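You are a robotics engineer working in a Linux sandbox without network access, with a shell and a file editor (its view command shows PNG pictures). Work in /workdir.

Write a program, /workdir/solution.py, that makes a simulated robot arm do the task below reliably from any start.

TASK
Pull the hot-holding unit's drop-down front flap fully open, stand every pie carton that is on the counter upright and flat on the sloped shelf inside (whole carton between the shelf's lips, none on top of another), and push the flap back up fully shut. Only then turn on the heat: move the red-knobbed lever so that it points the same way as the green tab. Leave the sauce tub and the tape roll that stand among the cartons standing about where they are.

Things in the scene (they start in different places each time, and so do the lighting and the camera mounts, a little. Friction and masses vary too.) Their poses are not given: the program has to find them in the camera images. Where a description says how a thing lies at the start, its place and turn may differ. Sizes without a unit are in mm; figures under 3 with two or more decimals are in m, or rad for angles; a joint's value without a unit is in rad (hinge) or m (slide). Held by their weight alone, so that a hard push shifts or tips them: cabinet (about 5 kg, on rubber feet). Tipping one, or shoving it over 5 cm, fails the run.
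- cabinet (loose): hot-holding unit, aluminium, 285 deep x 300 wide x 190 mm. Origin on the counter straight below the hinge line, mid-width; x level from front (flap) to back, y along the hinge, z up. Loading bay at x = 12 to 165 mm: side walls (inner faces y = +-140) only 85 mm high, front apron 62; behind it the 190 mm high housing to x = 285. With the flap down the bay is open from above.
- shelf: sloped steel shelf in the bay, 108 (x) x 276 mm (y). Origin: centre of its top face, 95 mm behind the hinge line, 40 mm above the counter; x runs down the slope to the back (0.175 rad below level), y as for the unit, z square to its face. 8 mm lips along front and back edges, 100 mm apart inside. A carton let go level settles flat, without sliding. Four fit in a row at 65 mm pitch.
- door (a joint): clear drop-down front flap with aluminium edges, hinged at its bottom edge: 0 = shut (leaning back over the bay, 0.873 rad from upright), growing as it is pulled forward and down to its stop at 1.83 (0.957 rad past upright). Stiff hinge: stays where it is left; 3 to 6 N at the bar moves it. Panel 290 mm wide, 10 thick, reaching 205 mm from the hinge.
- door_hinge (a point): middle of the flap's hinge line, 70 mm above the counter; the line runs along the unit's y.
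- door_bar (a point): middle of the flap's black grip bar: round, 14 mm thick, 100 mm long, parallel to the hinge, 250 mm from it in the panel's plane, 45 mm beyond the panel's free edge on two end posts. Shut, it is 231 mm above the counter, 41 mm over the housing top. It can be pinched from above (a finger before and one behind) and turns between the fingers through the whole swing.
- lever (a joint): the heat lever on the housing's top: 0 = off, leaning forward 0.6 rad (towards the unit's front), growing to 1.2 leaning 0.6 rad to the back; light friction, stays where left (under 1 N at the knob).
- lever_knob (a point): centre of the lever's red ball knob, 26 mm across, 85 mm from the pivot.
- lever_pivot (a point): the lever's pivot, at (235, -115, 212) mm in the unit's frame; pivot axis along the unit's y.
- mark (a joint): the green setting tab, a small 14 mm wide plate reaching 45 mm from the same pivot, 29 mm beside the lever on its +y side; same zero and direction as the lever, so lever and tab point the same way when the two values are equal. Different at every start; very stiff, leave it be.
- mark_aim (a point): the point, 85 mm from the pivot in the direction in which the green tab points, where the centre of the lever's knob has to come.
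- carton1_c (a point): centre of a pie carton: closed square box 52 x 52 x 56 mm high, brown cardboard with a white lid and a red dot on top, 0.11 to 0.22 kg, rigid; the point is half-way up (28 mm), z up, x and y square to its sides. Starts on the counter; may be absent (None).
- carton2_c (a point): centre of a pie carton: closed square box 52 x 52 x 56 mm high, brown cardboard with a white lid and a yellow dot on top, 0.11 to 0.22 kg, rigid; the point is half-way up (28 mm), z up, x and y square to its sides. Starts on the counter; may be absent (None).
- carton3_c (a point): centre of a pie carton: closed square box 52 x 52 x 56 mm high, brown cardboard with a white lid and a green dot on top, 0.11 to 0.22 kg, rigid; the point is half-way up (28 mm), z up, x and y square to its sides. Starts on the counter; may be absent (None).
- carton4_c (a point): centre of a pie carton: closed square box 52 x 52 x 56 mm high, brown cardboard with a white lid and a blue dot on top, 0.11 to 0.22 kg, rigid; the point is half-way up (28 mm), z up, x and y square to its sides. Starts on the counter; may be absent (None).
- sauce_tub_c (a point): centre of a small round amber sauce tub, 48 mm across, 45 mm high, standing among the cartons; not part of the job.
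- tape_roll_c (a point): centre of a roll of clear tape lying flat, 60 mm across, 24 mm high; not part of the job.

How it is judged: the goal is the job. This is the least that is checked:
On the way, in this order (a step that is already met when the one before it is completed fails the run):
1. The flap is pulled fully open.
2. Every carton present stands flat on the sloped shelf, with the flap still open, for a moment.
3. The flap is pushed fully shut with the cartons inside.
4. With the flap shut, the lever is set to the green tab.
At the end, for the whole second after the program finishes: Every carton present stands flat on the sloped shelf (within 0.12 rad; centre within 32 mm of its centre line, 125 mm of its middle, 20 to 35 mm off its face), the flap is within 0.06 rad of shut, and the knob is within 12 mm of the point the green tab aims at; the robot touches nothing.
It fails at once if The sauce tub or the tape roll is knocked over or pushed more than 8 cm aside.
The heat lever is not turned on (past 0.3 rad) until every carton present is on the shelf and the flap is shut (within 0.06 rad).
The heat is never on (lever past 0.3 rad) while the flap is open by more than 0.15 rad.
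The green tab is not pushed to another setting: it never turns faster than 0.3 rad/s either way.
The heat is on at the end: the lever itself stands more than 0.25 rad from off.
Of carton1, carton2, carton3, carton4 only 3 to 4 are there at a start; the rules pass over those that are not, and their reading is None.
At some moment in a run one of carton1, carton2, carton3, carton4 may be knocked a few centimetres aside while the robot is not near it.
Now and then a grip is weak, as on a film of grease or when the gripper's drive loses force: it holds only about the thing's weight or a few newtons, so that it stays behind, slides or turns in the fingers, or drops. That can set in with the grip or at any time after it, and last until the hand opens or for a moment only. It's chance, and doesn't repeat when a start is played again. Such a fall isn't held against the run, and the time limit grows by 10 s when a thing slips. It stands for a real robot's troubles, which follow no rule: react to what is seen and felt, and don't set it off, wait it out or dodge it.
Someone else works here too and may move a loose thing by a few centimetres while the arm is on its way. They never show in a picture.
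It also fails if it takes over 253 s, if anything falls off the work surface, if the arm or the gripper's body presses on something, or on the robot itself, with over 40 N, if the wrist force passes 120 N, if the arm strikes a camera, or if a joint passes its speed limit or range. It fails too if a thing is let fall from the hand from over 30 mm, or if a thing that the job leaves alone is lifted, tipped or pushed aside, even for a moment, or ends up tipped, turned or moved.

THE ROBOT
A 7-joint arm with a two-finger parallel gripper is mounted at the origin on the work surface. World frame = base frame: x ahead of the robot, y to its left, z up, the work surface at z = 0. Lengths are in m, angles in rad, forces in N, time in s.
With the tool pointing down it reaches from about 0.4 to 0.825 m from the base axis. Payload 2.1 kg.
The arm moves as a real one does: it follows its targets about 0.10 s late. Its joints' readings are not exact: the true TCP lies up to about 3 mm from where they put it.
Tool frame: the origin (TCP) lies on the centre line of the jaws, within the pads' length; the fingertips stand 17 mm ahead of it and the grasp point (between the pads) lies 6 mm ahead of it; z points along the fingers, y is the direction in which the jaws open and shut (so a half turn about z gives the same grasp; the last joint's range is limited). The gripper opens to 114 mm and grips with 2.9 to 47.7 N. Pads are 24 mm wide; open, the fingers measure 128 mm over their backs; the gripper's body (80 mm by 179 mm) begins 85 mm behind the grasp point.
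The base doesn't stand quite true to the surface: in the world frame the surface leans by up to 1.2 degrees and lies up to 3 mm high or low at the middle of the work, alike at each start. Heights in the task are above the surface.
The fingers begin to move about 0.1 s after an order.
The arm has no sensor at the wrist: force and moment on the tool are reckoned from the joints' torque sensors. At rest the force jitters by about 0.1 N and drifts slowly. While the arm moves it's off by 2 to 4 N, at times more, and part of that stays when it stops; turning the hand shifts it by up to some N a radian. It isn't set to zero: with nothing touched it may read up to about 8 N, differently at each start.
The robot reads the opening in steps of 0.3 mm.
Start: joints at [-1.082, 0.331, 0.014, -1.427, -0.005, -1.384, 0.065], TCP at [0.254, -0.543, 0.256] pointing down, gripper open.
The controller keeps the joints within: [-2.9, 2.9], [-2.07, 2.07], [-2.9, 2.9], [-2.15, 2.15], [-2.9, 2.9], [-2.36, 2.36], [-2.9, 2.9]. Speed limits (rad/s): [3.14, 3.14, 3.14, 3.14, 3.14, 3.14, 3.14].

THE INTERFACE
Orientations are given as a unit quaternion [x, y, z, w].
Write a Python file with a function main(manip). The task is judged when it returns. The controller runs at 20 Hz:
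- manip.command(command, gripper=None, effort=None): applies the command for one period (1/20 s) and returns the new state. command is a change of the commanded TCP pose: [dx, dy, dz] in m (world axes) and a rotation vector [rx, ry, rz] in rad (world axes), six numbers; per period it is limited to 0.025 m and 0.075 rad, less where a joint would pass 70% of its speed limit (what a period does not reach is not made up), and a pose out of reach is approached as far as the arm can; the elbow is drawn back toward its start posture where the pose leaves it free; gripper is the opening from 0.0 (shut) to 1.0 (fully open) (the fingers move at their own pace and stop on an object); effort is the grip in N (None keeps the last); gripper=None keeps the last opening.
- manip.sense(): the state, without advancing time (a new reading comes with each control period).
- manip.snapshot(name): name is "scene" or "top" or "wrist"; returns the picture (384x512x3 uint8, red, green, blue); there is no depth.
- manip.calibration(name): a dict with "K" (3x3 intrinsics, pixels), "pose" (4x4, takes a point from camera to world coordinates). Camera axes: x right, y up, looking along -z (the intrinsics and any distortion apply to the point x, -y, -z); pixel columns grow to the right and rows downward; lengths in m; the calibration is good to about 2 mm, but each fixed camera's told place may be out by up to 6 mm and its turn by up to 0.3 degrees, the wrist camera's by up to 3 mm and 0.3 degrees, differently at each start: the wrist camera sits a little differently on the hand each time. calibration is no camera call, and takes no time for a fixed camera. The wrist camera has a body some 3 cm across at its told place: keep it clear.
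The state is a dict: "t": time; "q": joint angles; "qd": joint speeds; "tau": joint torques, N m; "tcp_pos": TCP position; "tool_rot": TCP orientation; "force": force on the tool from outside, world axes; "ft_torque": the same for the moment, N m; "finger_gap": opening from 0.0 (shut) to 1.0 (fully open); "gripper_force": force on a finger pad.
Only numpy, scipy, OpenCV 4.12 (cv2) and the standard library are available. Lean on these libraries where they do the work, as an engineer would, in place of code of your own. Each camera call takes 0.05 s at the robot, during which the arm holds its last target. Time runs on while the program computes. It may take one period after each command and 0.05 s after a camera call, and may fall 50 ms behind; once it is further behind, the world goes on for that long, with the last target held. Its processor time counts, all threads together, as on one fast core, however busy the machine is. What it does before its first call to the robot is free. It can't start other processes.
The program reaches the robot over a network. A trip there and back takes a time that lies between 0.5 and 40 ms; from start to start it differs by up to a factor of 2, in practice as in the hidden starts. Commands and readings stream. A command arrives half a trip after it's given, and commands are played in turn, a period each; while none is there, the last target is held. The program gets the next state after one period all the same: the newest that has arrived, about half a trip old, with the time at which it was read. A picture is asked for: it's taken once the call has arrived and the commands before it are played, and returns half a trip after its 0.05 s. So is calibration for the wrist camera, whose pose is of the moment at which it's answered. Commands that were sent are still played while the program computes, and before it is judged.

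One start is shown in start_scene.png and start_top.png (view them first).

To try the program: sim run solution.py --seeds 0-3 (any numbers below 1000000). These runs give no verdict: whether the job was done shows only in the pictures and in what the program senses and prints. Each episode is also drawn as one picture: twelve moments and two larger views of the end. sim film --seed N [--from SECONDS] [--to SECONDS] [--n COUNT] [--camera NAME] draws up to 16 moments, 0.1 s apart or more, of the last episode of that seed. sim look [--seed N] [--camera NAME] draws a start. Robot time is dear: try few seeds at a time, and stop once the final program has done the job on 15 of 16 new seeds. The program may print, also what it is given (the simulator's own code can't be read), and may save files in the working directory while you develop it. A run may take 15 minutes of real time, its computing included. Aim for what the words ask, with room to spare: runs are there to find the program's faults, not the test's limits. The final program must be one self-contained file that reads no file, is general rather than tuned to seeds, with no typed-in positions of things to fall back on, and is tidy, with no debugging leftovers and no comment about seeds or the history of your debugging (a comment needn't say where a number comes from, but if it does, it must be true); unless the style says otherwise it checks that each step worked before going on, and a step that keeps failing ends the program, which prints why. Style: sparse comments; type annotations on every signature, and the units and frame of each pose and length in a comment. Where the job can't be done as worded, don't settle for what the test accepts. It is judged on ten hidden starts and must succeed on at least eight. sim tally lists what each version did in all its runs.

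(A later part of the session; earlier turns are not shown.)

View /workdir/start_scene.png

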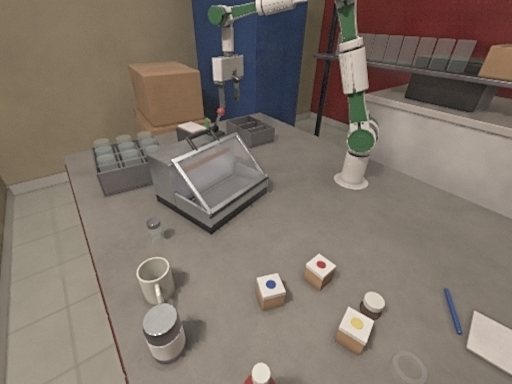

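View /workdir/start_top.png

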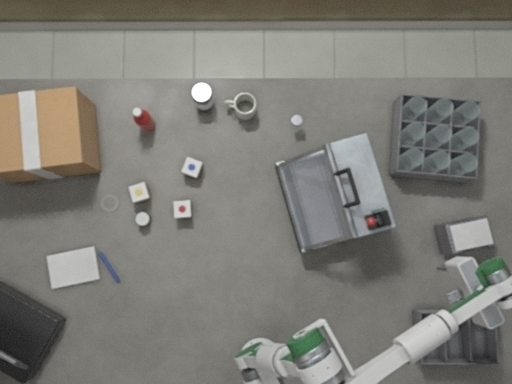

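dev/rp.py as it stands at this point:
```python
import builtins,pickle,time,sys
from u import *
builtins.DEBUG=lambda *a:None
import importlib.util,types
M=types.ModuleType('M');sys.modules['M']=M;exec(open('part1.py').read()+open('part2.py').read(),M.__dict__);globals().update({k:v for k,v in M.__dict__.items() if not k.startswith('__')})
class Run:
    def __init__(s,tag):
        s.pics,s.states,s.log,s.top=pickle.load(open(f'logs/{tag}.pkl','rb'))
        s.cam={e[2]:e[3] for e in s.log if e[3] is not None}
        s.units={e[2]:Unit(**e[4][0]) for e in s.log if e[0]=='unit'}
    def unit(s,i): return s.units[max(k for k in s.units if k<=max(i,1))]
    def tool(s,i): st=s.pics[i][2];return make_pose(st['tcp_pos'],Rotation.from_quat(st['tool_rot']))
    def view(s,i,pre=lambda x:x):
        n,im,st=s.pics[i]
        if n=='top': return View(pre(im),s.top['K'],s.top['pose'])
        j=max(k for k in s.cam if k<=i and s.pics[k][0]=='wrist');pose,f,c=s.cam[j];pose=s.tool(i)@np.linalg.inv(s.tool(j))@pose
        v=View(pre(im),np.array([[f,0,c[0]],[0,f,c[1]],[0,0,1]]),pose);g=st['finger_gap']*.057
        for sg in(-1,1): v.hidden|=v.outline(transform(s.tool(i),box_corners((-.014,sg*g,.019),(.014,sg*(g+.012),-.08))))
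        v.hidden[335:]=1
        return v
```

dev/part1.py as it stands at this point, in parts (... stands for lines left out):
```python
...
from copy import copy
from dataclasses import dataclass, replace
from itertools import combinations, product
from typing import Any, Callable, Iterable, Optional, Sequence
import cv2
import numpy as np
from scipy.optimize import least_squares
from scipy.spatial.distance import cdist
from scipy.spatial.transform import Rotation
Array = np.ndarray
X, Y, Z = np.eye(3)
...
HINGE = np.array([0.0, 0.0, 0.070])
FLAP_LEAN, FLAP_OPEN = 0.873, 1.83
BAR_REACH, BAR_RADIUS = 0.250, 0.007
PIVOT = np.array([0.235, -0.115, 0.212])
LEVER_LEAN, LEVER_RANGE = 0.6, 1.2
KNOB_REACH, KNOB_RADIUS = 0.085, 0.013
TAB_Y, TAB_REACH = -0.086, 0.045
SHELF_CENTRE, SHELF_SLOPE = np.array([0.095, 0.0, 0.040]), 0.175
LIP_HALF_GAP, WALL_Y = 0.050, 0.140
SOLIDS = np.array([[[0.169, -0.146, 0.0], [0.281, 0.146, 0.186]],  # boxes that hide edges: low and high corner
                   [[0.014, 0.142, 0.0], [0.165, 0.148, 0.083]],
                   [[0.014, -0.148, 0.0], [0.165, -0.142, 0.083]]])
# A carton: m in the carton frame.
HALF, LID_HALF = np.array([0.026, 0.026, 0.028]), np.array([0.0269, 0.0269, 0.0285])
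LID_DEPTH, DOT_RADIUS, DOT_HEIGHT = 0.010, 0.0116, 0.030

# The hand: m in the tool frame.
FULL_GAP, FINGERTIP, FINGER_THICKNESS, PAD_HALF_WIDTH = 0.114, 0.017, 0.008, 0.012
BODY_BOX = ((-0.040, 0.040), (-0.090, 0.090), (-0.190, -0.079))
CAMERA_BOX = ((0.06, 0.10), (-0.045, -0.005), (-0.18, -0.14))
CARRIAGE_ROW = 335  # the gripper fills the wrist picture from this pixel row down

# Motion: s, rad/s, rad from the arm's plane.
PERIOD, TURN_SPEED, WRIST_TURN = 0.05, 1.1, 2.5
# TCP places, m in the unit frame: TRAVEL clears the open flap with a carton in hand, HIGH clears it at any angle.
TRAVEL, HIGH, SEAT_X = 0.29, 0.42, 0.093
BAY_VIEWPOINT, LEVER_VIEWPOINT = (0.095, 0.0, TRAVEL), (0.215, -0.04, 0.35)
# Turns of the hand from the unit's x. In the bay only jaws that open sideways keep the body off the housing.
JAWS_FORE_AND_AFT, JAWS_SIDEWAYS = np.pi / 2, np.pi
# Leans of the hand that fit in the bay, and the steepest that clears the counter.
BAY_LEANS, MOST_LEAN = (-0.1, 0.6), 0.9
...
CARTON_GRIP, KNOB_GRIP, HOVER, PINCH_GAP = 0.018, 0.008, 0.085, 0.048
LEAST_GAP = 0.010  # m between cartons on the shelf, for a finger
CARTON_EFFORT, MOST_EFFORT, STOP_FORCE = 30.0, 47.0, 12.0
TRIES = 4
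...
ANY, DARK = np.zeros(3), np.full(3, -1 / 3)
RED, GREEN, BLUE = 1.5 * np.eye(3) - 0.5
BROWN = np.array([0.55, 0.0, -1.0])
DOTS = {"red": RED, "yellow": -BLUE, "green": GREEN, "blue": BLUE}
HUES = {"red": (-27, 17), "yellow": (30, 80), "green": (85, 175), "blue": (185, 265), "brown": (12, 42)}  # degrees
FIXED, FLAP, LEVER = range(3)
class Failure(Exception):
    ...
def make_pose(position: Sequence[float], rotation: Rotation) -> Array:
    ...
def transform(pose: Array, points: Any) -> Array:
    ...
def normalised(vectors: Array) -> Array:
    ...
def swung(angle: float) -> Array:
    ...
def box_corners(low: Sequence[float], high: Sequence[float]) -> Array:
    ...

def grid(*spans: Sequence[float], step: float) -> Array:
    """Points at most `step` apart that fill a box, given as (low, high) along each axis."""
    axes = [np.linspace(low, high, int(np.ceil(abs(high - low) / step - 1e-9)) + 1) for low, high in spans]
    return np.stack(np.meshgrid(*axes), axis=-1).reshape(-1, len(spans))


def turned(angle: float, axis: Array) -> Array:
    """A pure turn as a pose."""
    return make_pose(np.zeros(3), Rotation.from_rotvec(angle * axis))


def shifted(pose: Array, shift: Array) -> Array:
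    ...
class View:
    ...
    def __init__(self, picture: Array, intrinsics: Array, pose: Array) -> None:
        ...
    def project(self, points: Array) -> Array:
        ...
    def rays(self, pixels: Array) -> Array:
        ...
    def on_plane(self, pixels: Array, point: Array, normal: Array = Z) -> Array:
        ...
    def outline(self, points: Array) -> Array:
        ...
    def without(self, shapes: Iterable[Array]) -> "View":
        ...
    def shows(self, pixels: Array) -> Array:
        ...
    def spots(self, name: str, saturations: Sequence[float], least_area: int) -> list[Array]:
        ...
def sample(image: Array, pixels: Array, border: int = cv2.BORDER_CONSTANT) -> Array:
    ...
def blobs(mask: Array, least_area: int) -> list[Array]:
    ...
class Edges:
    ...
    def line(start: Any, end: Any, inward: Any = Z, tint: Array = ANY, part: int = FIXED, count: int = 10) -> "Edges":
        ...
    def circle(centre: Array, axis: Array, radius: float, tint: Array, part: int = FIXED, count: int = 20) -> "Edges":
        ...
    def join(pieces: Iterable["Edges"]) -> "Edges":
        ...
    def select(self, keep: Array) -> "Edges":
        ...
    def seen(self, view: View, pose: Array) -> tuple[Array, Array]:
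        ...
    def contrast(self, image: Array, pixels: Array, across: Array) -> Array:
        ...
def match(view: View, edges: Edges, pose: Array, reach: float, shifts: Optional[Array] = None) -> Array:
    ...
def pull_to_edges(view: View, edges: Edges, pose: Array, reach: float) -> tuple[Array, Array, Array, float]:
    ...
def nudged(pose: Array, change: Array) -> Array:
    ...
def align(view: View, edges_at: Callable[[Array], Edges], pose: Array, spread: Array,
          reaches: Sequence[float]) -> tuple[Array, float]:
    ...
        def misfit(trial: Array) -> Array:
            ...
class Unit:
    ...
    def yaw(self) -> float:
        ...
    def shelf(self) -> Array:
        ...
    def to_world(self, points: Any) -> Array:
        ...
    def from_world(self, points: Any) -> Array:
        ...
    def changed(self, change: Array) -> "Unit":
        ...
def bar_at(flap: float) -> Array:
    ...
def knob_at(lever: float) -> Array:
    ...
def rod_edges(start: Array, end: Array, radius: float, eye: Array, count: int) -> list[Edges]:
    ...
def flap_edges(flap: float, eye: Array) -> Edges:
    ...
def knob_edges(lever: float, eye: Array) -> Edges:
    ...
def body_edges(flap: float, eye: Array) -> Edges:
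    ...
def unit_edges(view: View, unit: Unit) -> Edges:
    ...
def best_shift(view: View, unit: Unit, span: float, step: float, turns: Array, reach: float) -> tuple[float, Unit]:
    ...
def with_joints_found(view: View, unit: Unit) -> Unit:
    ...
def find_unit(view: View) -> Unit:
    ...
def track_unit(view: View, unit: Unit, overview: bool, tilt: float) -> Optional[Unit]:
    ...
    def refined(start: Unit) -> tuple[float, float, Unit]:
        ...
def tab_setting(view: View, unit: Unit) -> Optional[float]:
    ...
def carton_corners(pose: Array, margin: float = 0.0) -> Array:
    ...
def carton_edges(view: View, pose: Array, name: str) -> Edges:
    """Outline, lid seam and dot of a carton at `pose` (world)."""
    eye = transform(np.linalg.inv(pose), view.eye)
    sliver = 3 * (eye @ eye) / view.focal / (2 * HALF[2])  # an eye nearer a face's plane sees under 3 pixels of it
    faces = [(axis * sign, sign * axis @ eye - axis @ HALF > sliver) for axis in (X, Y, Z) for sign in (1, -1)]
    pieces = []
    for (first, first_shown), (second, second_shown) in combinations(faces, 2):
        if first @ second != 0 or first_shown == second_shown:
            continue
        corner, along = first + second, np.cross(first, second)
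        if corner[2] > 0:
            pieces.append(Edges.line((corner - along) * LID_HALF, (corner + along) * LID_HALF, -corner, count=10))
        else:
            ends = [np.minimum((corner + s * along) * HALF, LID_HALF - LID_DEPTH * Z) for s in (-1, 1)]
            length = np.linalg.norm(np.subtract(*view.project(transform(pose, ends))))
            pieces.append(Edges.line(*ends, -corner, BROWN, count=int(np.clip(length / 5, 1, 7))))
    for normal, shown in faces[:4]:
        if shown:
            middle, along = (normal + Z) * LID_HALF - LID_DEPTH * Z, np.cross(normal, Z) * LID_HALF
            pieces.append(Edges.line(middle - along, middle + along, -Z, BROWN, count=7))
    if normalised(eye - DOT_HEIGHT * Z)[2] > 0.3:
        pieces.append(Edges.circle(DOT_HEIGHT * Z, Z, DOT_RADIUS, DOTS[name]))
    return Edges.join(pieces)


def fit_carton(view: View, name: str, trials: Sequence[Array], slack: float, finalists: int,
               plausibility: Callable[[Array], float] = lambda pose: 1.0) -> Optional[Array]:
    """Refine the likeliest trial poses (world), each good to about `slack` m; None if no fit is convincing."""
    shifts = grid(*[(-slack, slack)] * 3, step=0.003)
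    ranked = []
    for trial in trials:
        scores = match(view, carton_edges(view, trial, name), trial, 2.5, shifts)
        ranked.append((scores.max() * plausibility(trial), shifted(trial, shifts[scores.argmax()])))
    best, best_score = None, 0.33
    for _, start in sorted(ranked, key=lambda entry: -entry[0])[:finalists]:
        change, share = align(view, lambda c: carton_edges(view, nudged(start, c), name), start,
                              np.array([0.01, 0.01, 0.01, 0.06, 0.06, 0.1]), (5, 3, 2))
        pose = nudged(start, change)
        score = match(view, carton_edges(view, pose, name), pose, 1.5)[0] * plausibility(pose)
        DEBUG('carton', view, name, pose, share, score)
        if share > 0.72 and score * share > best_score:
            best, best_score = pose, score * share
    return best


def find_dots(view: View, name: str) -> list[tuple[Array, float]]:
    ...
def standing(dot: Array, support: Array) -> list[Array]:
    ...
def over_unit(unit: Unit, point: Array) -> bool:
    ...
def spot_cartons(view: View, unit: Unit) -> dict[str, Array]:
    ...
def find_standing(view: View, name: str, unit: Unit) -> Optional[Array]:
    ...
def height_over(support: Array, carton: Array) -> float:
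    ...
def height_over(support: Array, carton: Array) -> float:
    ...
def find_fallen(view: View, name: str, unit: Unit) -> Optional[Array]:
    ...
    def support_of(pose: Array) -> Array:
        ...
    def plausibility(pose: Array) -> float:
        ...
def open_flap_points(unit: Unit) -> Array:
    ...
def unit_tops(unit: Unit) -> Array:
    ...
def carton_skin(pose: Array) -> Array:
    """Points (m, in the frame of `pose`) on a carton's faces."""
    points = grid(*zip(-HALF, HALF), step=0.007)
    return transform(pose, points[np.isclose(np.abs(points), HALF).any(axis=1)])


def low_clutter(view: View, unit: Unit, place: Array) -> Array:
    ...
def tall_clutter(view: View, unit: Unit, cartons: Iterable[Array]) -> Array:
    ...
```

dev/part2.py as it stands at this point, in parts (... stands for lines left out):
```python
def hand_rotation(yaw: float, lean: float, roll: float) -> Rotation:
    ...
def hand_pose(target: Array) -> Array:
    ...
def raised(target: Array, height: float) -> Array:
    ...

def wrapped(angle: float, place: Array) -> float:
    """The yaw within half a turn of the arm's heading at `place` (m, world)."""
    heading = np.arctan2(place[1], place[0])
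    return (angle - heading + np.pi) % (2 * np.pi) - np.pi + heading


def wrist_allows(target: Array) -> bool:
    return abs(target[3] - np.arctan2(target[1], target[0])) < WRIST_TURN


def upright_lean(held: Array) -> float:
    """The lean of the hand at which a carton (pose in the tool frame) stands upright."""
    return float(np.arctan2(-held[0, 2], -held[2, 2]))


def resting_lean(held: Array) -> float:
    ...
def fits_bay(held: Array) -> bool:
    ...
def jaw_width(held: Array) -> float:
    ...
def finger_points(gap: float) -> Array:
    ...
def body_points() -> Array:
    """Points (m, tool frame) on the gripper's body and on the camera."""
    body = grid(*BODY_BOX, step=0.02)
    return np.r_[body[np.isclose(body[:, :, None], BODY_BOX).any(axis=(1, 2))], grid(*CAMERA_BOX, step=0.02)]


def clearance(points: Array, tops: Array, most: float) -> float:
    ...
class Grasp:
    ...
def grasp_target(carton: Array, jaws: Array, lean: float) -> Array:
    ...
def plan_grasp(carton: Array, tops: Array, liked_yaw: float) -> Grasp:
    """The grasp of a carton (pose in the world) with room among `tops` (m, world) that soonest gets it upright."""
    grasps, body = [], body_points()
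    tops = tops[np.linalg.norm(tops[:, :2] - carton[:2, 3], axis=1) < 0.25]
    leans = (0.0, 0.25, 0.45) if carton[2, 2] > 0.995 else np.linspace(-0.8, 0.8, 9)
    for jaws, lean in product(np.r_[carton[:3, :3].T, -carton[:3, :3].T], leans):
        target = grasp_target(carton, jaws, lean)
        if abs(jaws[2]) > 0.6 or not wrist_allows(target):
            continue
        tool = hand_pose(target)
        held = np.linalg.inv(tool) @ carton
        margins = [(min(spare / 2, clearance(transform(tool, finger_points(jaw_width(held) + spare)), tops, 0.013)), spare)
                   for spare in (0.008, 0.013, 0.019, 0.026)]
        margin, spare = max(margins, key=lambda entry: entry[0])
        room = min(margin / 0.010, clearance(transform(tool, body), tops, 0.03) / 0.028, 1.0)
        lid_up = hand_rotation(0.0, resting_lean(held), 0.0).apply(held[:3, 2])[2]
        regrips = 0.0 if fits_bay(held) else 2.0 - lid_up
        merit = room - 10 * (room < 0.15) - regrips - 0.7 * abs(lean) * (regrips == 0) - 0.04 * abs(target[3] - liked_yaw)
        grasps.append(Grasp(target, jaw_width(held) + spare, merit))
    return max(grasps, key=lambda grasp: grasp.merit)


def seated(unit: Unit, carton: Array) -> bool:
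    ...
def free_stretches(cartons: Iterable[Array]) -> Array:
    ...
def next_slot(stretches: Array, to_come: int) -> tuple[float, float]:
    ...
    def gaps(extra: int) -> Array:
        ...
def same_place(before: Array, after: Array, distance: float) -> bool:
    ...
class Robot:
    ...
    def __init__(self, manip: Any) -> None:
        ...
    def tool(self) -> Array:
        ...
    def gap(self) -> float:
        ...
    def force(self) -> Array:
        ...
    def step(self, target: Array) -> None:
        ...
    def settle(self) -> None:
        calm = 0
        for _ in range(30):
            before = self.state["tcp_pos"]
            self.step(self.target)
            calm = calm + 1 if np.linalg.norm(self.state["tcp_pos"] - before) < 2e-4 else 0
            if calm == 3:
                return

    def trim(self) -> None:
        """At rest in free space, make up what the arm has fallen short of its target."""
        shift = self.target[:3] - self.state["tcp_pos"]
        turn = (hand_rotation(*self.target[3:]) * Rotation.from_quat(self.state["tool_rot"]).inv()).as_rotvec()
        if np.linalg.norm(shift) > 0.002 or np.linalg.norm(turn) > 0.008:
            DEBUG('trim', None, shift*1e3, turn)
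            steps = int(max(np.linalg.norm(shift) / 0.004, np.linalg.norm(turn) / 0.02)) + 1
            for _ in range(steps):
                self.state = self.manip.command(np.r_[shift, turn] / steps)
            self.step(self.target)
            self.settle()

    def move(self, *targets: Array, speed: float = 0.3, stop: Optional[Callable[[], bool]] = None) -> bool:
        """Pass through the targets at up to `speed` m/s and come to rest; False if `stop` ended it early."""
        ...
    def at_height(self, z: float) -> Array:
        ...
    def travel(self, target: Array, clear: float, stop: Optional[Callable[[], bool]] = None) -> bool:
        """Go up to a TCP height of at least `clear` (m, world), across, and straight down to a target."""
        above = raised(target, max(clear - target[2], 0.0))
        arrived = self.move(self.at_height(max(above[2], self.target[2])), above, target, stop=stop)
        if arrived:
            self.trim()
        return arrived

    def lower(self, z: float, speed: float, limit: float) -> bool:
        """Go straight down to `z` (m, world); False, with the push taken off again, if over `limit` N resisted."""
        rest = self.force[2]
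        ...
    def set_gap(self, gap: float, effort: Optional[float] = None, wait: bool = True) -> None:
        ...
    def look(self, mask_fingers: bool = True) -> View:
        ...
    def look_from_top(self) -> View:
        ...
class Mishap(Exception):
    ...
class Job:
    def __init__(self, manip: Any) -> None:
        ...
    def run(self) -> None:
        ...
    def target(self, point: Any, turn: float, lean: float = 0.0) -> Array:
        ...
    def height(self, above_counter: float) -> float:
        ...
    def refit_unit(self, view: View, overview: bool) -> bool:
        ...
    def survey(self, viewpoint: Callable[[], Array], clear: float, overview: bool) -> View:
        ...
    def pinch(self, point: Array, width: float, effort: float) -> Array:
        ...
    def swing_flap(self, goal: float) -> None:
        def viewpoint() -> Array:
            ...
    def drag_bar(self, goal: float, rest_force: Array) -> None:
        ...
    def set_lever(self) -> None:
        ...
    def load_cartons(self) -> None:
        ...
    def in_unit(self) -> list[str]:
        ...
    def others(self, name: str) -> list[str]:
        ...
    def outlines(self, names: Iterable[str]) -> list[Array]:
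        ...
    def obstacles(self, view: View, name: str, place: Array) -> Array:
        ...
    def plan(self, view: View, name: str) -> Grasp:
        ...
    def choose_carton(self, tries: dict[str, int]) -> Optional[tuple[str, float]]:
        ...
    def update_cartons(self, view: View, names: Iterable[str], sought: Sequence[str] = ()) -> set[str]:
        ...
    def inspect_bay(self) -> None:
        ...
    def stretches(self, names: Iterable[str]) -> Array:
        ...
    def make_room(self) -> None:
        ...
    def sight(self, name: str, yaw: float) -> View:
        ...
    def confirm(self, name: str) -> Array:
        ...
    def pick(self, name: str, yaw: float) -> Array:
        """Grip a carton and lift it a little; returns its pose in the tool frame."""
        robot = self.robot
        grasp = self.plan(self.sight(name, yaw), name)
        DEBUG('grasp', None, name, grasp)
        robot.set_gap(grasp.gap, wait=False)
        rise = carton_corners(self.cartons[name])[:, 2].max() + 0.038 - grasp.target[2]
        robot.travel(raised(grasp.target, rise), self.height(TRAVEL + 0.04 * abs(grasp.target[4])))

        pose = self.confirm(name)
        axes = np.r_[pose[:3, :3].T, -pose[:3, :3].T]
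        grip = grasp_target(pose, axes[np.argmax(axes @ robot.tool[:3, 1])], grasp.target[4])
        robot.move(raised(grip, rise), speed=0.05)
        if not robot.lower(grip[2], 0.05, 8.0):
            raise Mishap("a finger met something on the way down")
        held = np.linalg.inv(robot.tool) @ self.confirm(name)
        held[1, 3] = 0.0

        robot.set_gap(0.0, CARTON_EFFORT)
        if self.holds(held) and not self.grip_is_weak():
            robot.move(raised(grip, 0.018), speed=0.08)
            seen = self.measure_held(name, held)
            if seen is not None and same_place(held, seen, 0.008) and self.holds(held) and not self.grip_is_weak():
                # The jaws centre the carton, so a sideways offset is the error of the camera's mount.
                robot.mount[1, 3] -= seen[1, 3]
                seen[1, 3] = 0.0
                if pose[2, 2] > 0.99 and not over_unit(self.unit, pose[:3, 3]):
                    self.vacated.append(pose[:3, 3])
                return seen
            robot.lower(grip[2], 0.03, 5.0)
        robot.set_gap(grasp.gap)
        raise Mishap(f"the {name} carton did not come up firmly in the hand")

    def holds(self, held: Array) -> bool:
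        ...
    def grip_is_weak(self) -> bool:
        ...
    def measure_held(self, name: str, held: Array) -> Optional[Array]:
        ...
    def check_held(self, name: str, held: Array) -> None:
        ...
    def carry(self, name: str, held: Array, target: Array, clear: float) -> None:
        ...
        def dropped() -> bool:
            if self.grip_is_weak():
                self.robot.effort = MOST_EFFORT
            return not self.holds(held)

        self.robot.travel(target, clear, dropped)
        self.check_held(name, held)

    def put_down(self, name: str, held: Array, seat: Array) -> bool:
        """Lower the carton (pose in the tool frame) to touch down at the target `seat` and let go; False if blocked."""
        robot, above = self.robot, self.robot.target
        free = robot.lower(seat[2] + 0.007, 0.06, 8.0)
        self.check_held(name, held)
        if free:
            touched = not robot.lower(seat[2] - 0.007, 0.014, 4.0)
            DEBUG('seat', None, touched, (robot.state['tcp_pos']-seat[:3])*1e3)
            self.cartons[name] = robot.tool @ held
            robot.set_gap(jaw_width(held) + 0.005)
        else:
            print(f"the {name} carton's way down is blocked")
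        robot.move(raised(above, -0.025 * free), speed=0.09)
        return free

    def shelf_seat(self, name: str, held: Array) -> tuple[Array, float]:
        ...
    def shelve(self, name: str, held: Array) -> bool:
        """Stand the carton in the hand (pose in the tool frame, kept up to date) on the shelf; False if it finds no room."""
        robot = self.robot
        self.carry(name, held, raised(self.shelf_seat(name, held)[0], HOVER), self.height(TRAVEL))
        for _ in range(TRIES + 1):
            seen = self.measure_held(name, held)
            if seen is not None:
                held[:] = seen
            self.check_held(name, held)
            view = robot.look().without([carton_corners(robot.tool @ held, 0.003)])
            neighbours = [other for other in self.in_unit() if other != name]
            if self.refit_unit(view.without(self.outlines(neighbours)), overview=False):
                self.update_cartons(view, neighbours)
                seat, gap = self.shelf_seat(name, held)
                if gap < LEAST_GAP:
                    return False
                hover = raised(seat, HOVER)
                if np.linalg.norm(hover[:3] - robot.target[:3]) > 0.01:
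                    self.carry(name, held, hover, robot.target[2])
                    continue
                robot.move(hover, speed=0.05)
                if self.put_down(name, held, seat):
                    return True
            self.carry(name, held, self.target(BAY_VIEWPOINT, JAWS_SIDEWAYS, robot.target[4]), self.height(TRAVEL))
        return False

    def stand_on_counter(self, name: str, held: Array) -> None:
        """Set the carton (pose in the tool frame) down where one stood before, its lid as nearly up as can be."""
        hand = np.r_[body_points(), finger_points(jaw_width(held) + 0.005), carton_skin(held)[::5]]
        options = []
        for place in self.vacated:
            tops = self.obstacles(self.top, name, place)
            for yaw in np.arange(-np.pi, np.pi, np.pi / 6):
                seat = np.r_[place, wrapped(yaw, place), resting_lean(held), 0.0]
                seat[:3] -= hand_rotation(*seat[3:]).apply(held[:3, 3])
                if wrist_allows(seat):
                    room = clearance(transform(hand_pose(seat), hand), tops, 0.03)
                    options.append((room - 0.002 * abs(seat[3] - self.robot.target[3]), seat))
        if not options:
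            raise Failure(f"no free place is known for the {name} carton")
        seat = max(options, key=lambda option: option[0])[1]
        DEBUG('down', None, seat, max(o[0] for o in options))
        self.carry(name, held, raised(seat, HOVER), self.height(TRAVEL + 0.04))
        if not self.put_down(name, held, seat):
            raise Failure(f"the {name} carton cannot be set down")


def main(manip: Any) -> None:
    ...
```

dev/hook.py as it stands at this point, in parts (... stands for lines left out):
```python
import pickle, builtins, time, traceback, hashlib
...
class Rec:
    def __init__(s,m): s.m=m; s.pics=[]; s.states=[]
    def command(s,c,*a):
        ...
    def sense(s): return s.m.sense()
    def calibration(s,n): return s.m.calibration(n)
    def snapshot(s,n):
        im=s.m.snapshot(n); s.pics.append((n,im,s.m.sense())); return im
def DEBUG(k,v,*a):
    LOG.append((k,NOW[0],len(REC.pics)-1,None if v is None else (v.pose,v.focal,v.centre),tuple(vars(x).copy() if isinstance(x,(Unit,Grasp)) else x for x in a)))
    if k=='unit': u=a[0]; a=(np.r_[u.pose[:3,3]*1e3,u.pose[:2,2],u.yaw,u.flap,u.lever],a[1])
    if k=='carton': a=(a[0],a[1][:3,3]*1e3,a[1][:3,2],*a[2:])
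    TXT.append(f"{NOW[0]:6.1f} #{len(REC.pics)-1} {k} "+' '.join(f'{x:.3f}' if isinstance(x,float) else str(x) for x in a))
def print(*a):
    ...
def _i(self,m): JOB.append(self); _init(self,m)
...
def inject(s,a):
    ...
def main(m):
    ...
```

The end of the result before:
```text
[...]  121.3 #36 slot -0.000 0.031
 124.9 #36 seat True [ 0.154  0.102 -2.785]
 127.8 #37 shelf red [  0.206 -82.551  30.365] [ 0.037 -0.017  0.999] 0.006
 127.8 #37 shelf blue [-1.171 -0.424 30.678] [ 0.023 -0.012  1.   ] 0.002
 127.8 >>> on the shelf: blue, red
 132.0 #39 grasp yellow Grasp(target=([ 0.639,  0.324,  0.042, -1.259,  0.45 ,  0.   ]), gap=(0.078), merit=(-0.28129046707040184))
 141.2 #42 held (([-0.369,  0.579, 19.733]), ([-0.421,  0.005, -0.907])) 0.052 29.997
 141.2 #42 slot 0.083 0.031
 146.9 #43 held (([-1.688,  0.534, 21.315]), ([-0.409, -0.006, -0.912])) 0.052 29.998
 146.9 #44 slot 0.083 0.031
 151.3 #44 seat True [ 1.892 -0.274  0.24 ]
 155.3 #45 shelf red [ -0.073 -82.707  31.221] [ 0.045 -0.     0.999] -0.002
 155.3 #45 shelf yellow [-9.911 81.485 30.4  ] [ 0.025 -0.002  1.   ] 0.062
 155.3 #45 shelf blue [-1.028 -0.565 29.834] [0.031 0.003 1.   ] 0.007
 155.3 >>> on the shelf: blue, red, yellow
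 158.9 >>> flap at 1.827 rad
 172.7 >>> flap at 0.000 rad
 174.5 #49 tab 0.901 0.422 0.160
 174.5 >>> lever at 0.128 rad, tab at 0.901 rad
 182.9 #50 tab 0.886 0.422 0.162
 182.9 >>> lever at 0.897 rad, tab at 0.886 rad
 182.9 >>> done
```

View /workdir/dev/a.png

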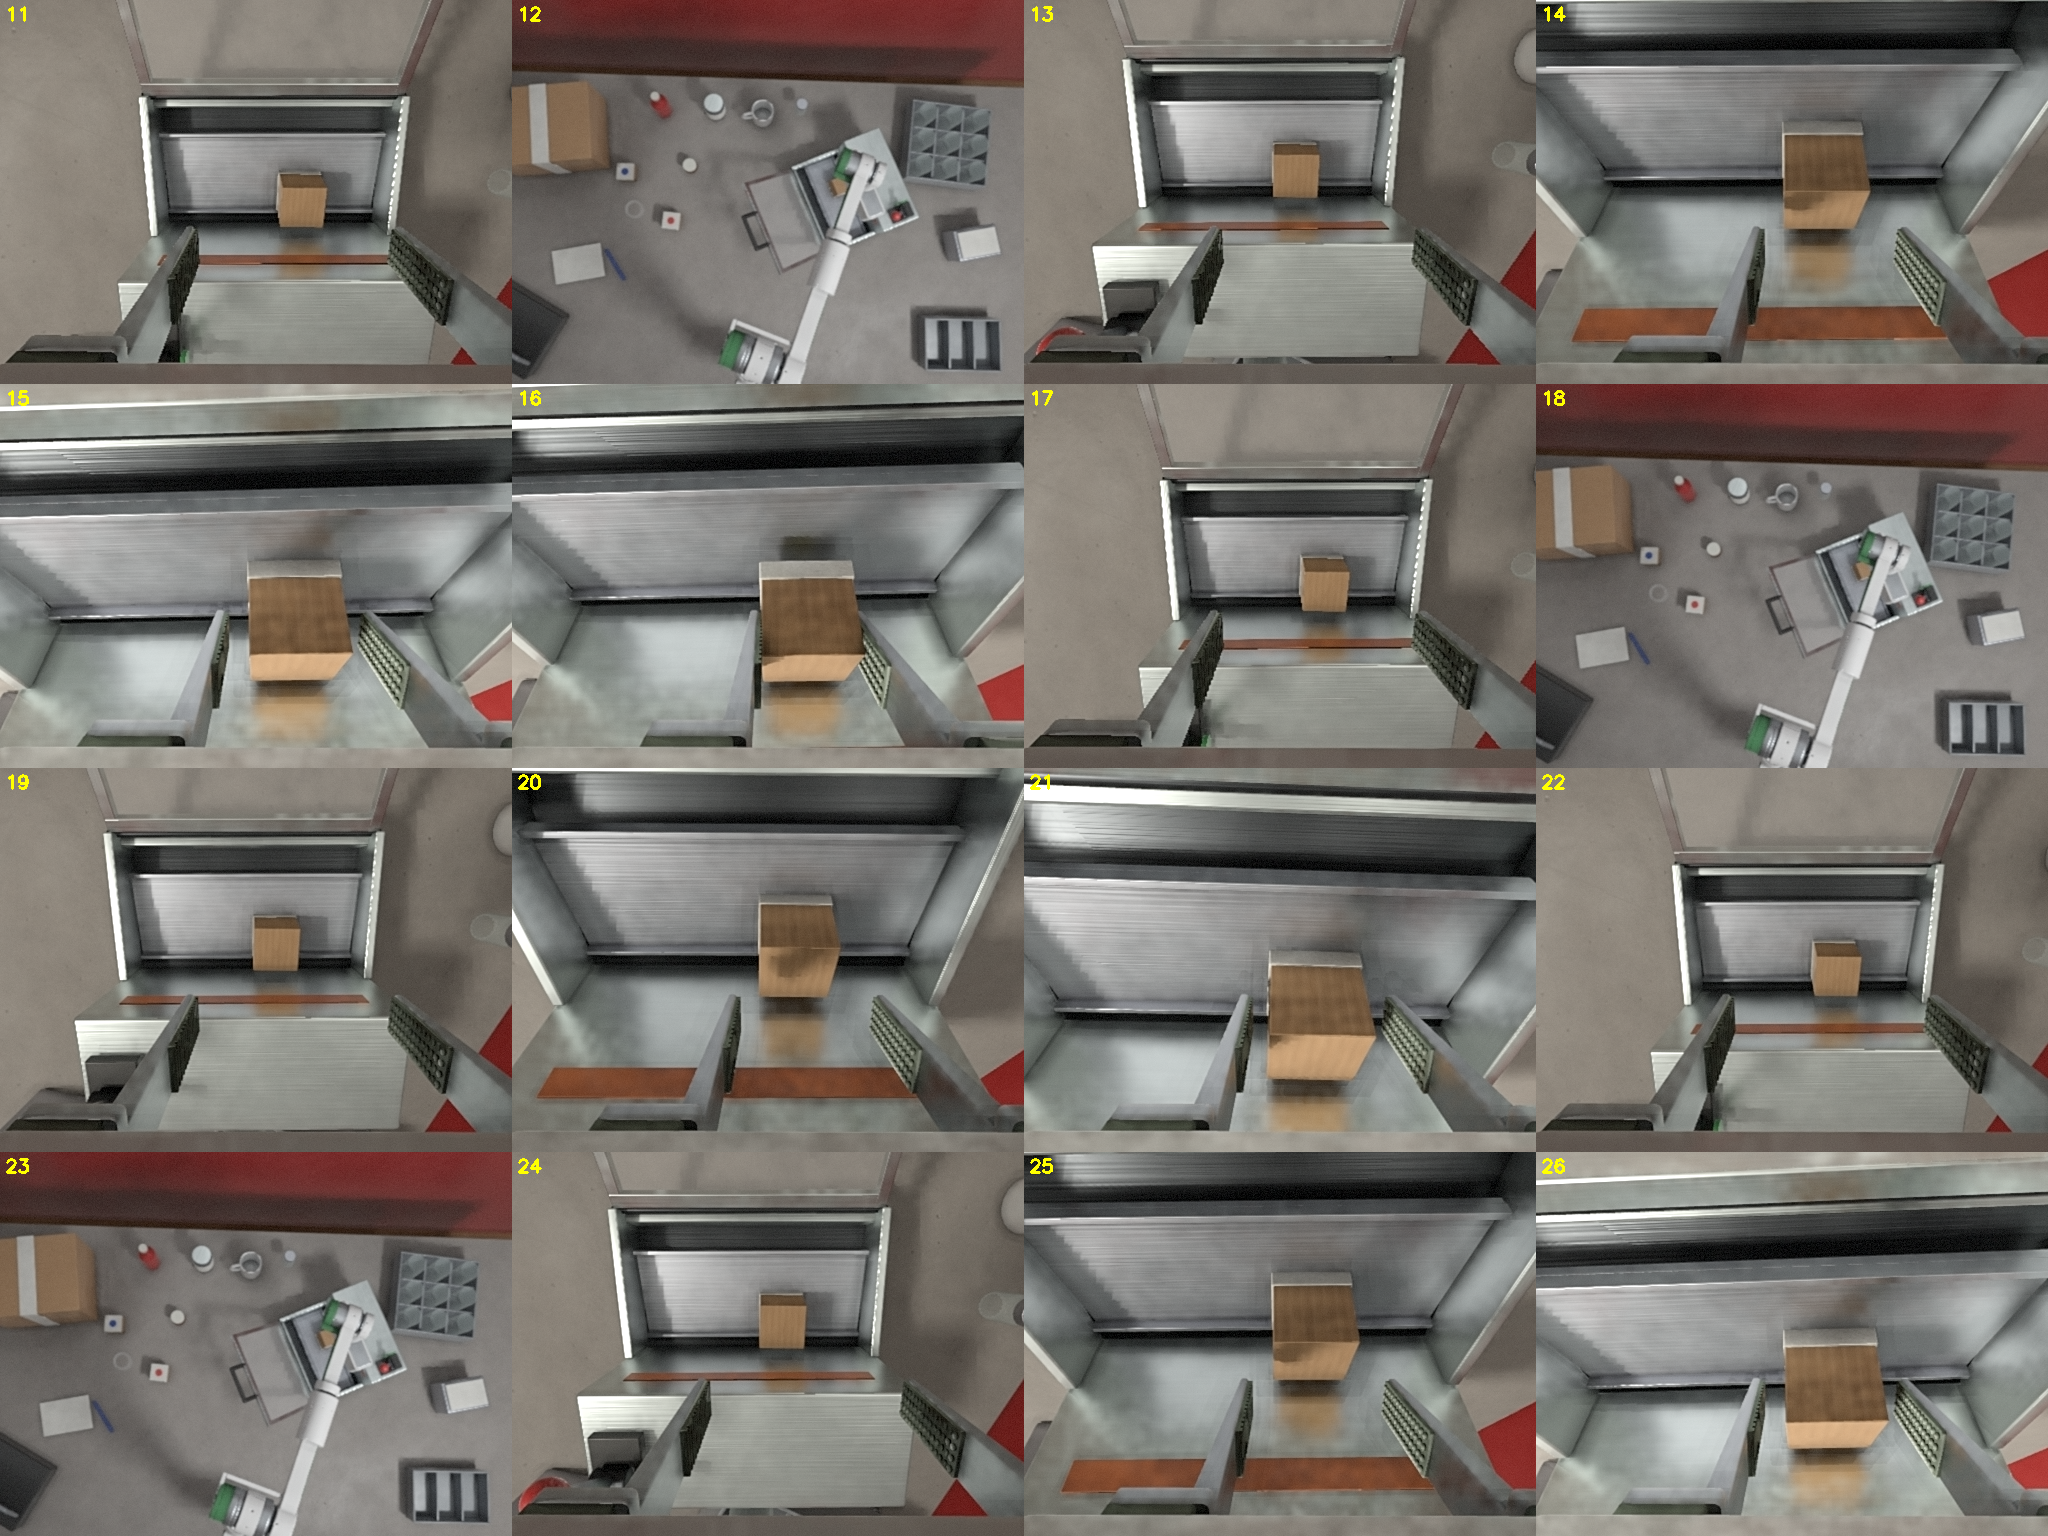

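```bash
cd /workdir/dev; cat > kin.py <<'E'
from rp import *
S=[s for t in ('199f29','973513','5b751d') for s in Run(t).states[::15]]
q=np.array([s['q'] for s in S]);P=np.array([s['tcp_pos'] for s in S]);Rr=Rotation.from_quat([s['tool_rot'] for s in S]).as_matrix()
print(q.min(0),q.max(0))
best=None
import itertools
for sg in itertools.product((1,-1),repeat=2):
    sgn=[1,1,1,sg[0],1,sg[1],1];R=np.tile(np.eye(3),(len(q),1,1));Rs=[R]
    for j,ax in enumerate('zyzyzyz'): R=R@Rotation.from_euler(ax,sgn[j]*q[:,j]).as_matrix();Rs.append(R)
    e=np.abs(Rs[-1][:,:,2]-Rr[:,:,2]).mean()
    if best is None or e<best[0]: best=(e,sg,Rs)
print(best[:2]);Rs=best[2]
A=np.concatenate(Rs,axis=2).reshape(-1,24);x=np.linalg.lstsq(A,P.ravel(),rcond=1e-6)[0];print(x.reshape(8,3),np.abs(A@x-P.ravel()).max())
x=x.reshape(8,3);L=x[6,2]+x[7,2];H=x[0,2]+x[1,2]
W=P-L*Rr[:,:,2]-[0,0,H];d=np.linalg.norm(W,axis=1);i=np.argsort(q[:,3]);print(L,H);print(np.c_[q[i,3],d[i],q[i,1],q[i,5]][::40]);print(d.min(),d.max())
E
python3 kin.py; python3 - <<'E'
from rp import *
R=Run('973513');im=R.pics[39][1].copy();v=R.view(39);u=R.unit(39)
t=R.view(0);u0=find_unit(t);tall=tall_clutter(t,u0,spot_cartons(t,u0).values())
p=find_standing(v,'yellow',u);low=low_clutter(v.without([carton_corners(p,.003)]),u,p[:3,3])
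for q in v.project(tall-.08*Z).astype(int): cv2.circle(im,tuple(np.clip(q,-999,999)),1,(255,0,255),-1)
for q in v.project(low).astype(int): cv2.circle(im,tuple(q),1,(255,255,0),-1)
save('a.png',np.hstack([R.pics[39][1],im,R.pics[38][1]]))
E
```

View /workdir/dev/a.png

```text
[-1.0955 -0.5215 -2.1105 -2.1494 -0.906  -2.2765 -2.5063] [ 2.1732  1.2103  0.4422 -0.5652  1.9302 -0.1992  2.2363]
(np.float64(1.3095231584070612e-16), (-1, -1))
[[ 0.     -0.      0.1068]
 [ 0.      0.0332  0.1068]
 [-0.      0.0332  0.2375]
 [ 0.     -0.0337  0.2375]
 [-0.     -0.0337  0.2258]
 [ 0.     -0.018   0.2258]
 [-0.     -0.018   0.1616]
 [-0.     -0.      0.1616]] 1.3322676295501878e-15
0.32316999999999996 0.21364000000000016
[[-2.1494  0.3574  0.9173 -0.7139]
 [-2.1404  0.426   0.3028 -0.1992]
 [-1.9584  0.5268  0.3951 -0.6716]
 [-1.8554  0.5485  0.2943 -1.0207]
 [-1.7984  0.5818  0.2262 -0.9409]
 [-1.7338  0.5812  0.2482 -1.1949]
 [-1.671   0.5551  0.4727 -1.2863]
 [-1.5773  0.6568 -0.0033 -1.565 ]
 [-1.5202  0.6635  0.1362 -1.4871]
 [-1.4696  0.6676  0.2108 -1.4585]
 [-1.4211  0.7066  0.315  -1.4042]
 [-1.3765  0.7178  0.3041 -1.4607]
 [-1.335   0.7266  0.106  -1.699 ]
 [-1.2806  0.7511  0.3828 -1.4798]
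 [-1.1706  0.7752  0.4355 -1.5323]
 [-1.011   0.8202  0.5553 -1.5839]]
0.3574134344823968 0.8892699171145173
```

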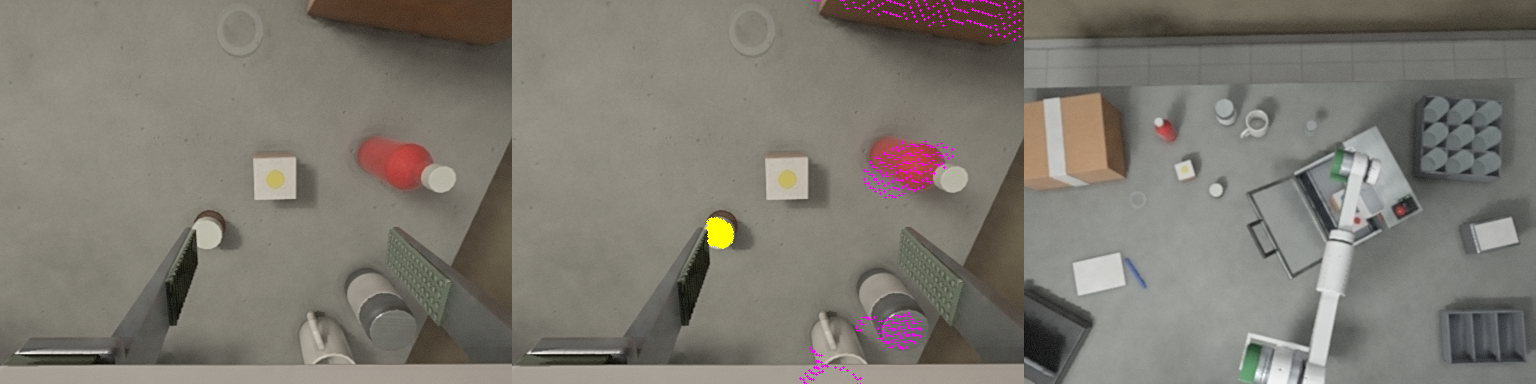

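```bash
cd /workdir/dev; python3 - <<'E'
s=open('part1.py').read()
s=s.replace('''# Motion: s, rad/s, rad from the arm's plane.
PERIOD, TURN_SPEED, WRIST_TURN = 0.05, 1.1, 2.5
''','''# The arm: shoulder in m in the world; m from it to the elbow, on to the wrist, and on to the TCP.
SHOULDER, UPPER_ARM, FOREARM, HAND_LENGTH = np.array([0.0, 0.0, 0.214]), 0.475, 0.452, 0.323
PERIOD, TURN_SPEED = 0.05, 1.1  # s, rad/s

''')
s=s.replace("CAMERA_BOX = ((0.06, 0.10), (-0.045, -0.005), (-0.18, -0.14))","CAMERA_BOX = ((0.06, 0.10), (-0.045, -0.005), (-0.18, -0.14))\nWRIST_BOX = ((-0.04, 0.04), (-0.04, 0.04), (-0.33, -0.21))")
s=s.replace('''        if first @ second != 0 or first_shown == second_shown:
            continue
        corner, along = first + second, np.cross(first, second)
        if corner[2] > 0:
''','''        corner, along, crease = first + second, np.cross(first, second), first_shown and second_shown
        if not along.any() or not (first_shown or second_shown) or (crease and (corner[2] > 0 or faces[4][1])):
            continue
        if corner[2] > 0:
''')
s=s.replace("-corner, BROWN, count=int(np.clip(length / 5, 1, 7))))","-corner, ANY if crease else BROWN, count=int(np.clip(length / 5, 1, 7))))")
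s=s.replace('''def fit_carton(''','''def colour_agreement(view: View, pose: Array) -> float:
    """How well the cardboard and the lid of a carton at `pose` (world) fall on brown and on colourless pixels (0 to 1)."""
    eye = transform(np.linalg.inv(pose), view.eye)
    brown, white = [np.empty((0, 3))], [np.empty((0, 3))]
    for normal in (X, -X, Y, -Y, Z, -Z):
        if normalised(eye - normal * HALF) @ normal > 0.25:
            points = np.unique(grid(*[(-0.021, 0.021)] * 3, step=0.007) * (normal == 0), axis=0) + normal * HALF
            brown.append(points[points[:, 2] < 0.015])
            white.append(points[(points[:, 2] > 0.02) & (np.hypot(*points[:, :2].T) > 0.016)])
    shares = []
    for points, coloured in ((np.concatenate(brown), True), (np.concatenate(white), False)):
        pixels = view.project(transform(pose, points))
        pixels = pixels[view.shows(pixels)] if len(pixels) else pixels
        if len(pixels) > 3:
            shares.append(np.mean((sample(view.saturation, pixels[None]) > 0.22) == coloured))
    return float(np.mean(shares)) if shares else 0.0


def fit_carton(''')
s=s.replace("pose, 1.5)[0] * plausibility(pose)\n        DEBUG('carton', view, name, pose, share, score)","pose, 1.5)[0] * plausibility(pose)\n        colours = colour_agreement(view, pose)\n        DEBUG('carton', view, name, pose, share, score, colours)")
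s=s.replace('''        if share > 0.72 and score * share > best_score:
            best, best_score = pose, score * share''','''        if share > 0.72 and colours > 0.75 and score * share * colours > best_score:
            best, best_score = pose, score * share * colours''').replace("best, best_score = None, 0.33","best, best_score = None, 0.3")
open('part1.py','w').write(s)

s=open('part2.py').read()
a=s.index('def wrist_allows');b=s.index('def upright_lean')
s=s[:a]+'''def within_reach(target: Array) -> bool:
    """Whether the arm gets to a target, and to travel height above it, with elbow and wrist clear of their limits."""
    for tool in (hand_pose(target), hand_pose(raised(target, TRAVEL + 0.04 - target[2]))):
        wrist = tool[:3, 3] - HAND_LENGTH * tool[:3, 2] - SHOULDER
        span = np.linalg.norm(wrist)
        if not 0.46 < span < 0.89:
            return False
        dip = np.arccos((span ** 2 + FOREARM ** 2 - UPPER_ARM ** 2) / (2 * span * FOREARM))
        forearm = Rotation.from_rotvec(dip * normalised(np.cross(Z, wrist))).apply(wrist / span)
        bend = np.arccos(forearm @ tool[:3, 2])
        twist = np.arccos(-tool[:3, 1] @ normalised(np.cross(forearm, tool[:3, 2])))
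        if not 0.5 < bend < 2.28 or max(twist, abs(target[3] - np.arctan2(target[1], target[0]))) > 2.65:
            return False
    return True


'''+s[b:]
s=s.replace("if abs(jaws[2]) > 0.6 or not wrist_allows(target):","if abs(jaws[2]) > 0.6:")
s=s.replace('''        merit = room - 10 * (room < 0.15) - regrips - 0.7 * abs(lean) * (regrips == 0) - 0.04 * abs(target[3] - liked_yaw)
''','''        merit = room - regrips - 0.7 * abs(lean) * (regrips == 0) - 0.04 * abs(target[3] - liked_yaw)
        merit -= 10 * (room < 0.15) + 20 * (not within_reach(target))
        DEBUG('opt', None, target[3:], margin, room, regrips, merit)
''')
s=s.replace("if wrist_allows(seat):","if within_reach(seat):")
s=s.replace('''    """Points (m, tool frame) on the gripper's body and on the camera."""
    body = grid(*BODY_BOX, step=0.02)
    return np.r_[body[np.isclose(body[:, :, None], BODY_BOX).any(axis=(1, 2))], grid(*CAMERA_BOX, step=0.02)]''','''    """Points (m, tool frame) on the gripper's body, the camera and the wrist."""
    return np.concatenate([box_skin(box, 0.02) for box in (BODY_BOX, CAMERA_BOX, WRIST_BOX)])''')
s=s.replace('''        above = raised(target, max(clear - target[2], 0.0))
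        arrived = self.move(self.at_height(max(above[2], self.target[2])), above, target, stop=stop)
        if arrived:
            self.trim()
        return arrived
''','''        above = raised(target, max(clear - target[2], 0.0))
        route = [self.at_height(max(above[2], self.target[2])), above, target]
        leaning = max(abs(target[4]), abs(self.target[4])) > 0.5  # joint speeds may run out: check before going down
        for leg in (route[:2], route[2:]) if leaning else (route,):
            if not self.move(*leg, stop=stop):
                return False
            self.trim()
        return True
''')
s=s.replace('''        """At rest in free space, make up what the arm has fallen short of its target."""
        shift = self.target[:3] - self.state["tcp_pos"]
        turn = (hand_rotation(*self.target[3:]) * Rotation.from_quat(self.state["tool_rot"]).inv()).as_rotvec()
        if np.linalg.norm(shift) > 0.002 or np.linalg.norm(turn) > 0.008:
            DEBUG('trim', None, shift*1e3, turn)
''','''        """At rest in free space, make up what the arm has fallen short of its target."""
        for _ in range(3):
            shift = self.target[:3] - self.state["tcp_pos"]
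            turn = (hand_rotation(*self.target[3:]) * Rotation.from_quat(self.state["tool_rot"]).inv()).as_rotvec()
            if np.linalg.norm(shift) < 0.002 and np.linalg.norm(turn) < 0.008:
                return
            DEBUG('trim', None, shift*1e3, turn)
''')
s=s.replace('''            self.step(self.target)
            self.settle()

    def move''','''            self.step(self.target)
            self.settle()
        if np.linalg.norm(self.target[:3] - self.state["tcp_pos"]) > 0.01:
            raise Failure(f"the arm does not get to {np.round(self.target, 3)}")

    def move''')
s=s.replace('''            if seen is not None and same_place(held, seen, 0.008) and self.holds(held) and not self.grip_is_weak():
                # The jaws centre the carton, so a sideways offset is the error of the camera's mount.
                robot.mount[1, 3] -= seen[1, 3]
                seen[1, 3] = 0.0
                if pose[2, 2] > 0.99 and not over_unit(self.unit, pose[:3, 3]):
                    self.vacated.append(pose[:3, 3])
                return seen
''','''            if seen is not None and same_place(held, seen, 0.011) and self.holds(held) and not self.grip_is_weak():
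                if pose[2, 2] > 0.99 and not over_unit(self.unit, pose[:3, 3]):
                    self.vacated.append(pose[:3, 3])
                    robot.mount[1, 3] -= seen[1, 3]  # the jaws centre the carton, so the offset is the camera's
                seen[1, 3] = 0.0
                return seen
''')
s=s.replace('''    def put_down(self, name: str, held: Array, seat: Array) -> bool:
        """Lower the carton (pose in the tool frame) to touch down at the target `seat` and let go; False if blocked."""
        robot, above = self.robot, self.robot.target
        free = robot.lower(seat[2] + 0.007, 0.06, 8.0)''','''    def put_down(self, name: str, held: Array, seat: Array, doubt: float) -> bool:
        """Lower the carton (pose in the tool frame) to touch within `doubt` m of the target `seat` and let go.

        Returns False, with the carton still in hand, if the way is blocked higher up.
        """
        robot, above = self.robot, self.robot.target
        free = robot.lower(seat[2] + doubt, 0.06, 8.0)''').replace("robot.lower(seat[2] - 0.007, 0.014, 4.0)","robot.lower(seat[2] - doubt, 0.014, 4.0)")
s=s.replace("if self.put_down(name, held, seat):","if self.put_down(name, held, seat, 0.007):").replace("if not self.put_down(name, held, seat):","if not self.put_down(name, held, seat, 0.018):")
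open('part2.py','w').write(s)
s=open('part1.py').read()
s=s.replace('''    points = grid(*zip(-HALF, HALF), step=0.007)
    return transform(pose, points[np.isclose(np.abs(points), HALF).any(axis=1)])''','''    return transform(pose, box_skin(np.c_[-HALF, HALF], 0.007))''')
s=s.replace('''def turned(''','''def box_skin(spans: Any, step: float) -> Array:
    points = grid(*spans, step=step)
    return points[np.isclose(points[:, :, None], spans).any(axis=(1, 2))]


def turned(''')
open('part1.py','w').write(s)
s=open('hook.py').read().replace("def DEBUG(k,v,*a):\n","def DEBUG(k,v,*a):\n    if k in ('opt','joint'): return\n");open('hook.py','w').write(s)
E
cat > t9.py <<'E'
from rp import *
R=Run('973513');v=R.view(39);u=R.unit(39)
t=R.view(0);u0=find_unit(t);tall=tall_clutter(t,u0,spot_cartons(t,u0).values())
p=find_standing(v,'yellow',u);low=low_clutter(v.without([carton_corners(p,.003)]),u,p[:3,3])
builtins.DEBUG=lambda k,v,*a: print(a[0],np.round(a[1:],3)) if k=='opt' else None
t0=time.time();plan_grasp(p,np.r_[tall,low,unit_tops(u)],2.0);print(time.time()-t0, np.sort(np.linalg.norm(tall[:,:2]-p[:2,3],axis=1))[:3])
builtins.DEBUG=lambda k,v,*a:None
# reach model vs. real joints
for tag in ('199f29','973513'):
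  for s in Run(tag).states[::260]:
    T=make_pose(s['tcp_pos'],Rotation.from_quat(s['tool_rot']));w=T[:3,3]-.323*T[:3,2]-SHOULDER;sp=np.linalg.norm(w)
    dip=np.arccos((sp**2+FOREARM**2-UPPER_ARM**2)/(2*sp*FOREARM));f=Rotation.from_rotvec(dip*normalised(np.cross(Z,w))).apply(w/sp)
    print(round(sp,3),np.round([np.arccos(f@T[:3,2]),np.arccos(-T[:3,1]@normalised(np.cross(f,T[:3,2])))],2),s['q'][[2,3,5,6]].round(2),end=' | ')
print()
R=Run('5b751d')
for i in (11,13,14,15,16,17,19,20,21,22,24,25,26,27):
    u=R.unit(i);v=R.view(i);p=find_fallen(v,'yellow',u)
    if p is not None: c=colour_agreement(v,p);p=np.linalg.inv(u.shelf)@p;print(i,p[:3,3]*1e3,p[:3,2],c)
    else: print(i,None)
E
OMP_NUM_THREADS=1 python3 t9.py
```

```text
[0.3115 0.     0.    ] [  0.013   0.015   0.    -10.053]
[0.3115 0.25   0.    ] [  0.013   0.021   0.    -30.222]
[0.3115 0.45   0.    ] [  0.013   0.005   0.    -30.378]
[1.8821 0.     0.    ] [ 0.013  0.066  0.    -9.939]
[1.8821 0.25   0.    ] [  0.013   0.014   0.    -10.166]
[1.8821 0.45   0.    ] [  0.013   0.026   0.    -10.294]
[3.4531 0.     0.    ] [  0.013   1.      0.    -19.058]
[3.4531 0.25   0.    ] [  0.013   1.      0.    -19.233]
[3.4531 0.45   0.    ] [  0.013   1.      0.    -19.373]
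[-1.2595  0.      0.    ] [  0.013   0.066   0.    -10.065]
[-1.2595  0.25    0.    ] [  0.013   0.052   0.    -10.254]
[-1.2595  0.45    0.    ] [ 0.013  0.166  0.    -0.28 ]
0.033829689025878906 [0.0791 0.0807 0.0811]
0.701 [1.38 0.  ] [ 0.02 -1.43 -1.38  0.06] | 0.562 [1.22 0.15] [ 0.03 -1.85 -1.22 -0.07] | 0.591 [1.09 1.31] [-0.02 -1.76 -1.09 -1.25] | 0.69 [1.44 1.63] [ 0.14 -1.49 -1.44 -1.53] | 0.673 [1.43 1.72] [-0.06 -1.51 -1.43 -1.67] | 0.72 [1.49 2.04] [-0.08 -1.35 -1.5  -1.99] | 0.716 [1.46 2.25] [-0.29 -1.33 -1.46 -2.26] | 0.365 [0.52 1.96] [-1.55 -2.14 -0.58 -0.45] | 0.631 [1.07 0.57] [-0.29 -1.59 -1.08 -0.52] | 0.581 [0.94 1.01] [ 0.22 -1.76 -0.88  1.17] | 0.716 [1.45 1.07] [ 0.03 -1.38 -1.45 -1.  ] | 0.787 [1.53 0.18] [ 0.04 -1.12 -1.53  0.25] | 0.61 [1.04 2.34] [-0.01 -1.7  -1.04 -2.28] | 0.661 [1.36 1.14] [-0.02 -1.55 -1.36 -1.07] | 0.76 [1.5  1.06] [ 0.17 -1.25 -1.5  -0.96] | 0.71 [1.16 2.21] [ 0.04 -1.4  -1.16 -2.14] | 0.625 [1.41 0.37] [-0.1  -1.65 -1.41 -0.3 ] | 0.729 [1.51 0.98] [ 0.01 -1.33 -1.51 -0.92] | 0.701 [1.38 0.  ] [ 0.02 -1.43 -1.38  0.06] | 0.512 [1.23 0.23] [ 0.05 -1.98 -1.23 -0.14] | 0.592 [1.31 1.08] [-0.07 -1.75 -1.32 -1.01] | 0.765 [1.5  0.47] [ 0.08 -1.21 -1.5   0.55] | 0.741 [1.48 2.26] [ 0.03 -1.3  -1.48 -2.19] | 0.386 [0.31 0.41] [-1.28 -2.15 -0.29  0.02] | 0.789 [1.94 0.01] [-0.1  -1.09 -1.95  0.01] | 0.797 [2.06 0.02] [ 0.09 -1.08 -2.06  0.11] | 0.765 [1.59 1.28] [-0.71 -1.1  -1.62 -1.44] | 0.613 [1.14 2.39] [-0.15 -1.67 -1.14 -2.37] | 0.731 [1.19 1.33] [ 0.04 -1.3  -1.19  1.41] | 0.563 [0.82 1.73] [-0.1  -1.86 -0.79 -1.68] | 0.511 [1.23 0.23] [-0.04 -1.97 -1.23 -0.13] | 0.707 [1.5  1.06] [-0.04 -1.4  -1.5  -1.01] | 
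11 [21.3413 33.4564 41.0014] [ 0.6123  0.0285 -0.7901] 1.0
13 [24.0534 36.8985 32.0276] [ 0.0755  0.0217 -0.9969] 1.0
14 [30.6971 35.6085 29.9884] [ 0.9688 -0.0059 -0.2478] 1.0
15 [23.1274 34.9756 29.3803] [ 0.0291 -0.0022 -0.9996] 1.0
16 [24.5081 34.1543 36.06  ] [-0.4295  0.0025 -0.9031] 1.0
17 [24.2674 34.7961 35.4082] [ 0.637   0.0224 -0.7706] 1.0
19 [24.1361 37.2583 33.7127] [ 0.0757  0.0279 -0.9967] 1.0
20 None
21 [23.5563 35.551  28.9185] [ 0.0197 -0.0042 -0.9998] 1.0
22 None
24 [24.2801 36.9526 33.1651] [ 0.0741  0.0148 -0.9971] 1.0
25 [24.8206 35.3186 29.4452] [ 0.0529 -0.0062 -0.9986] 0.989010989010989
26 None
27 [25.4704 35.1613 36.874 ] [-0.4294  0.0036 -0.9031] 1.0
```

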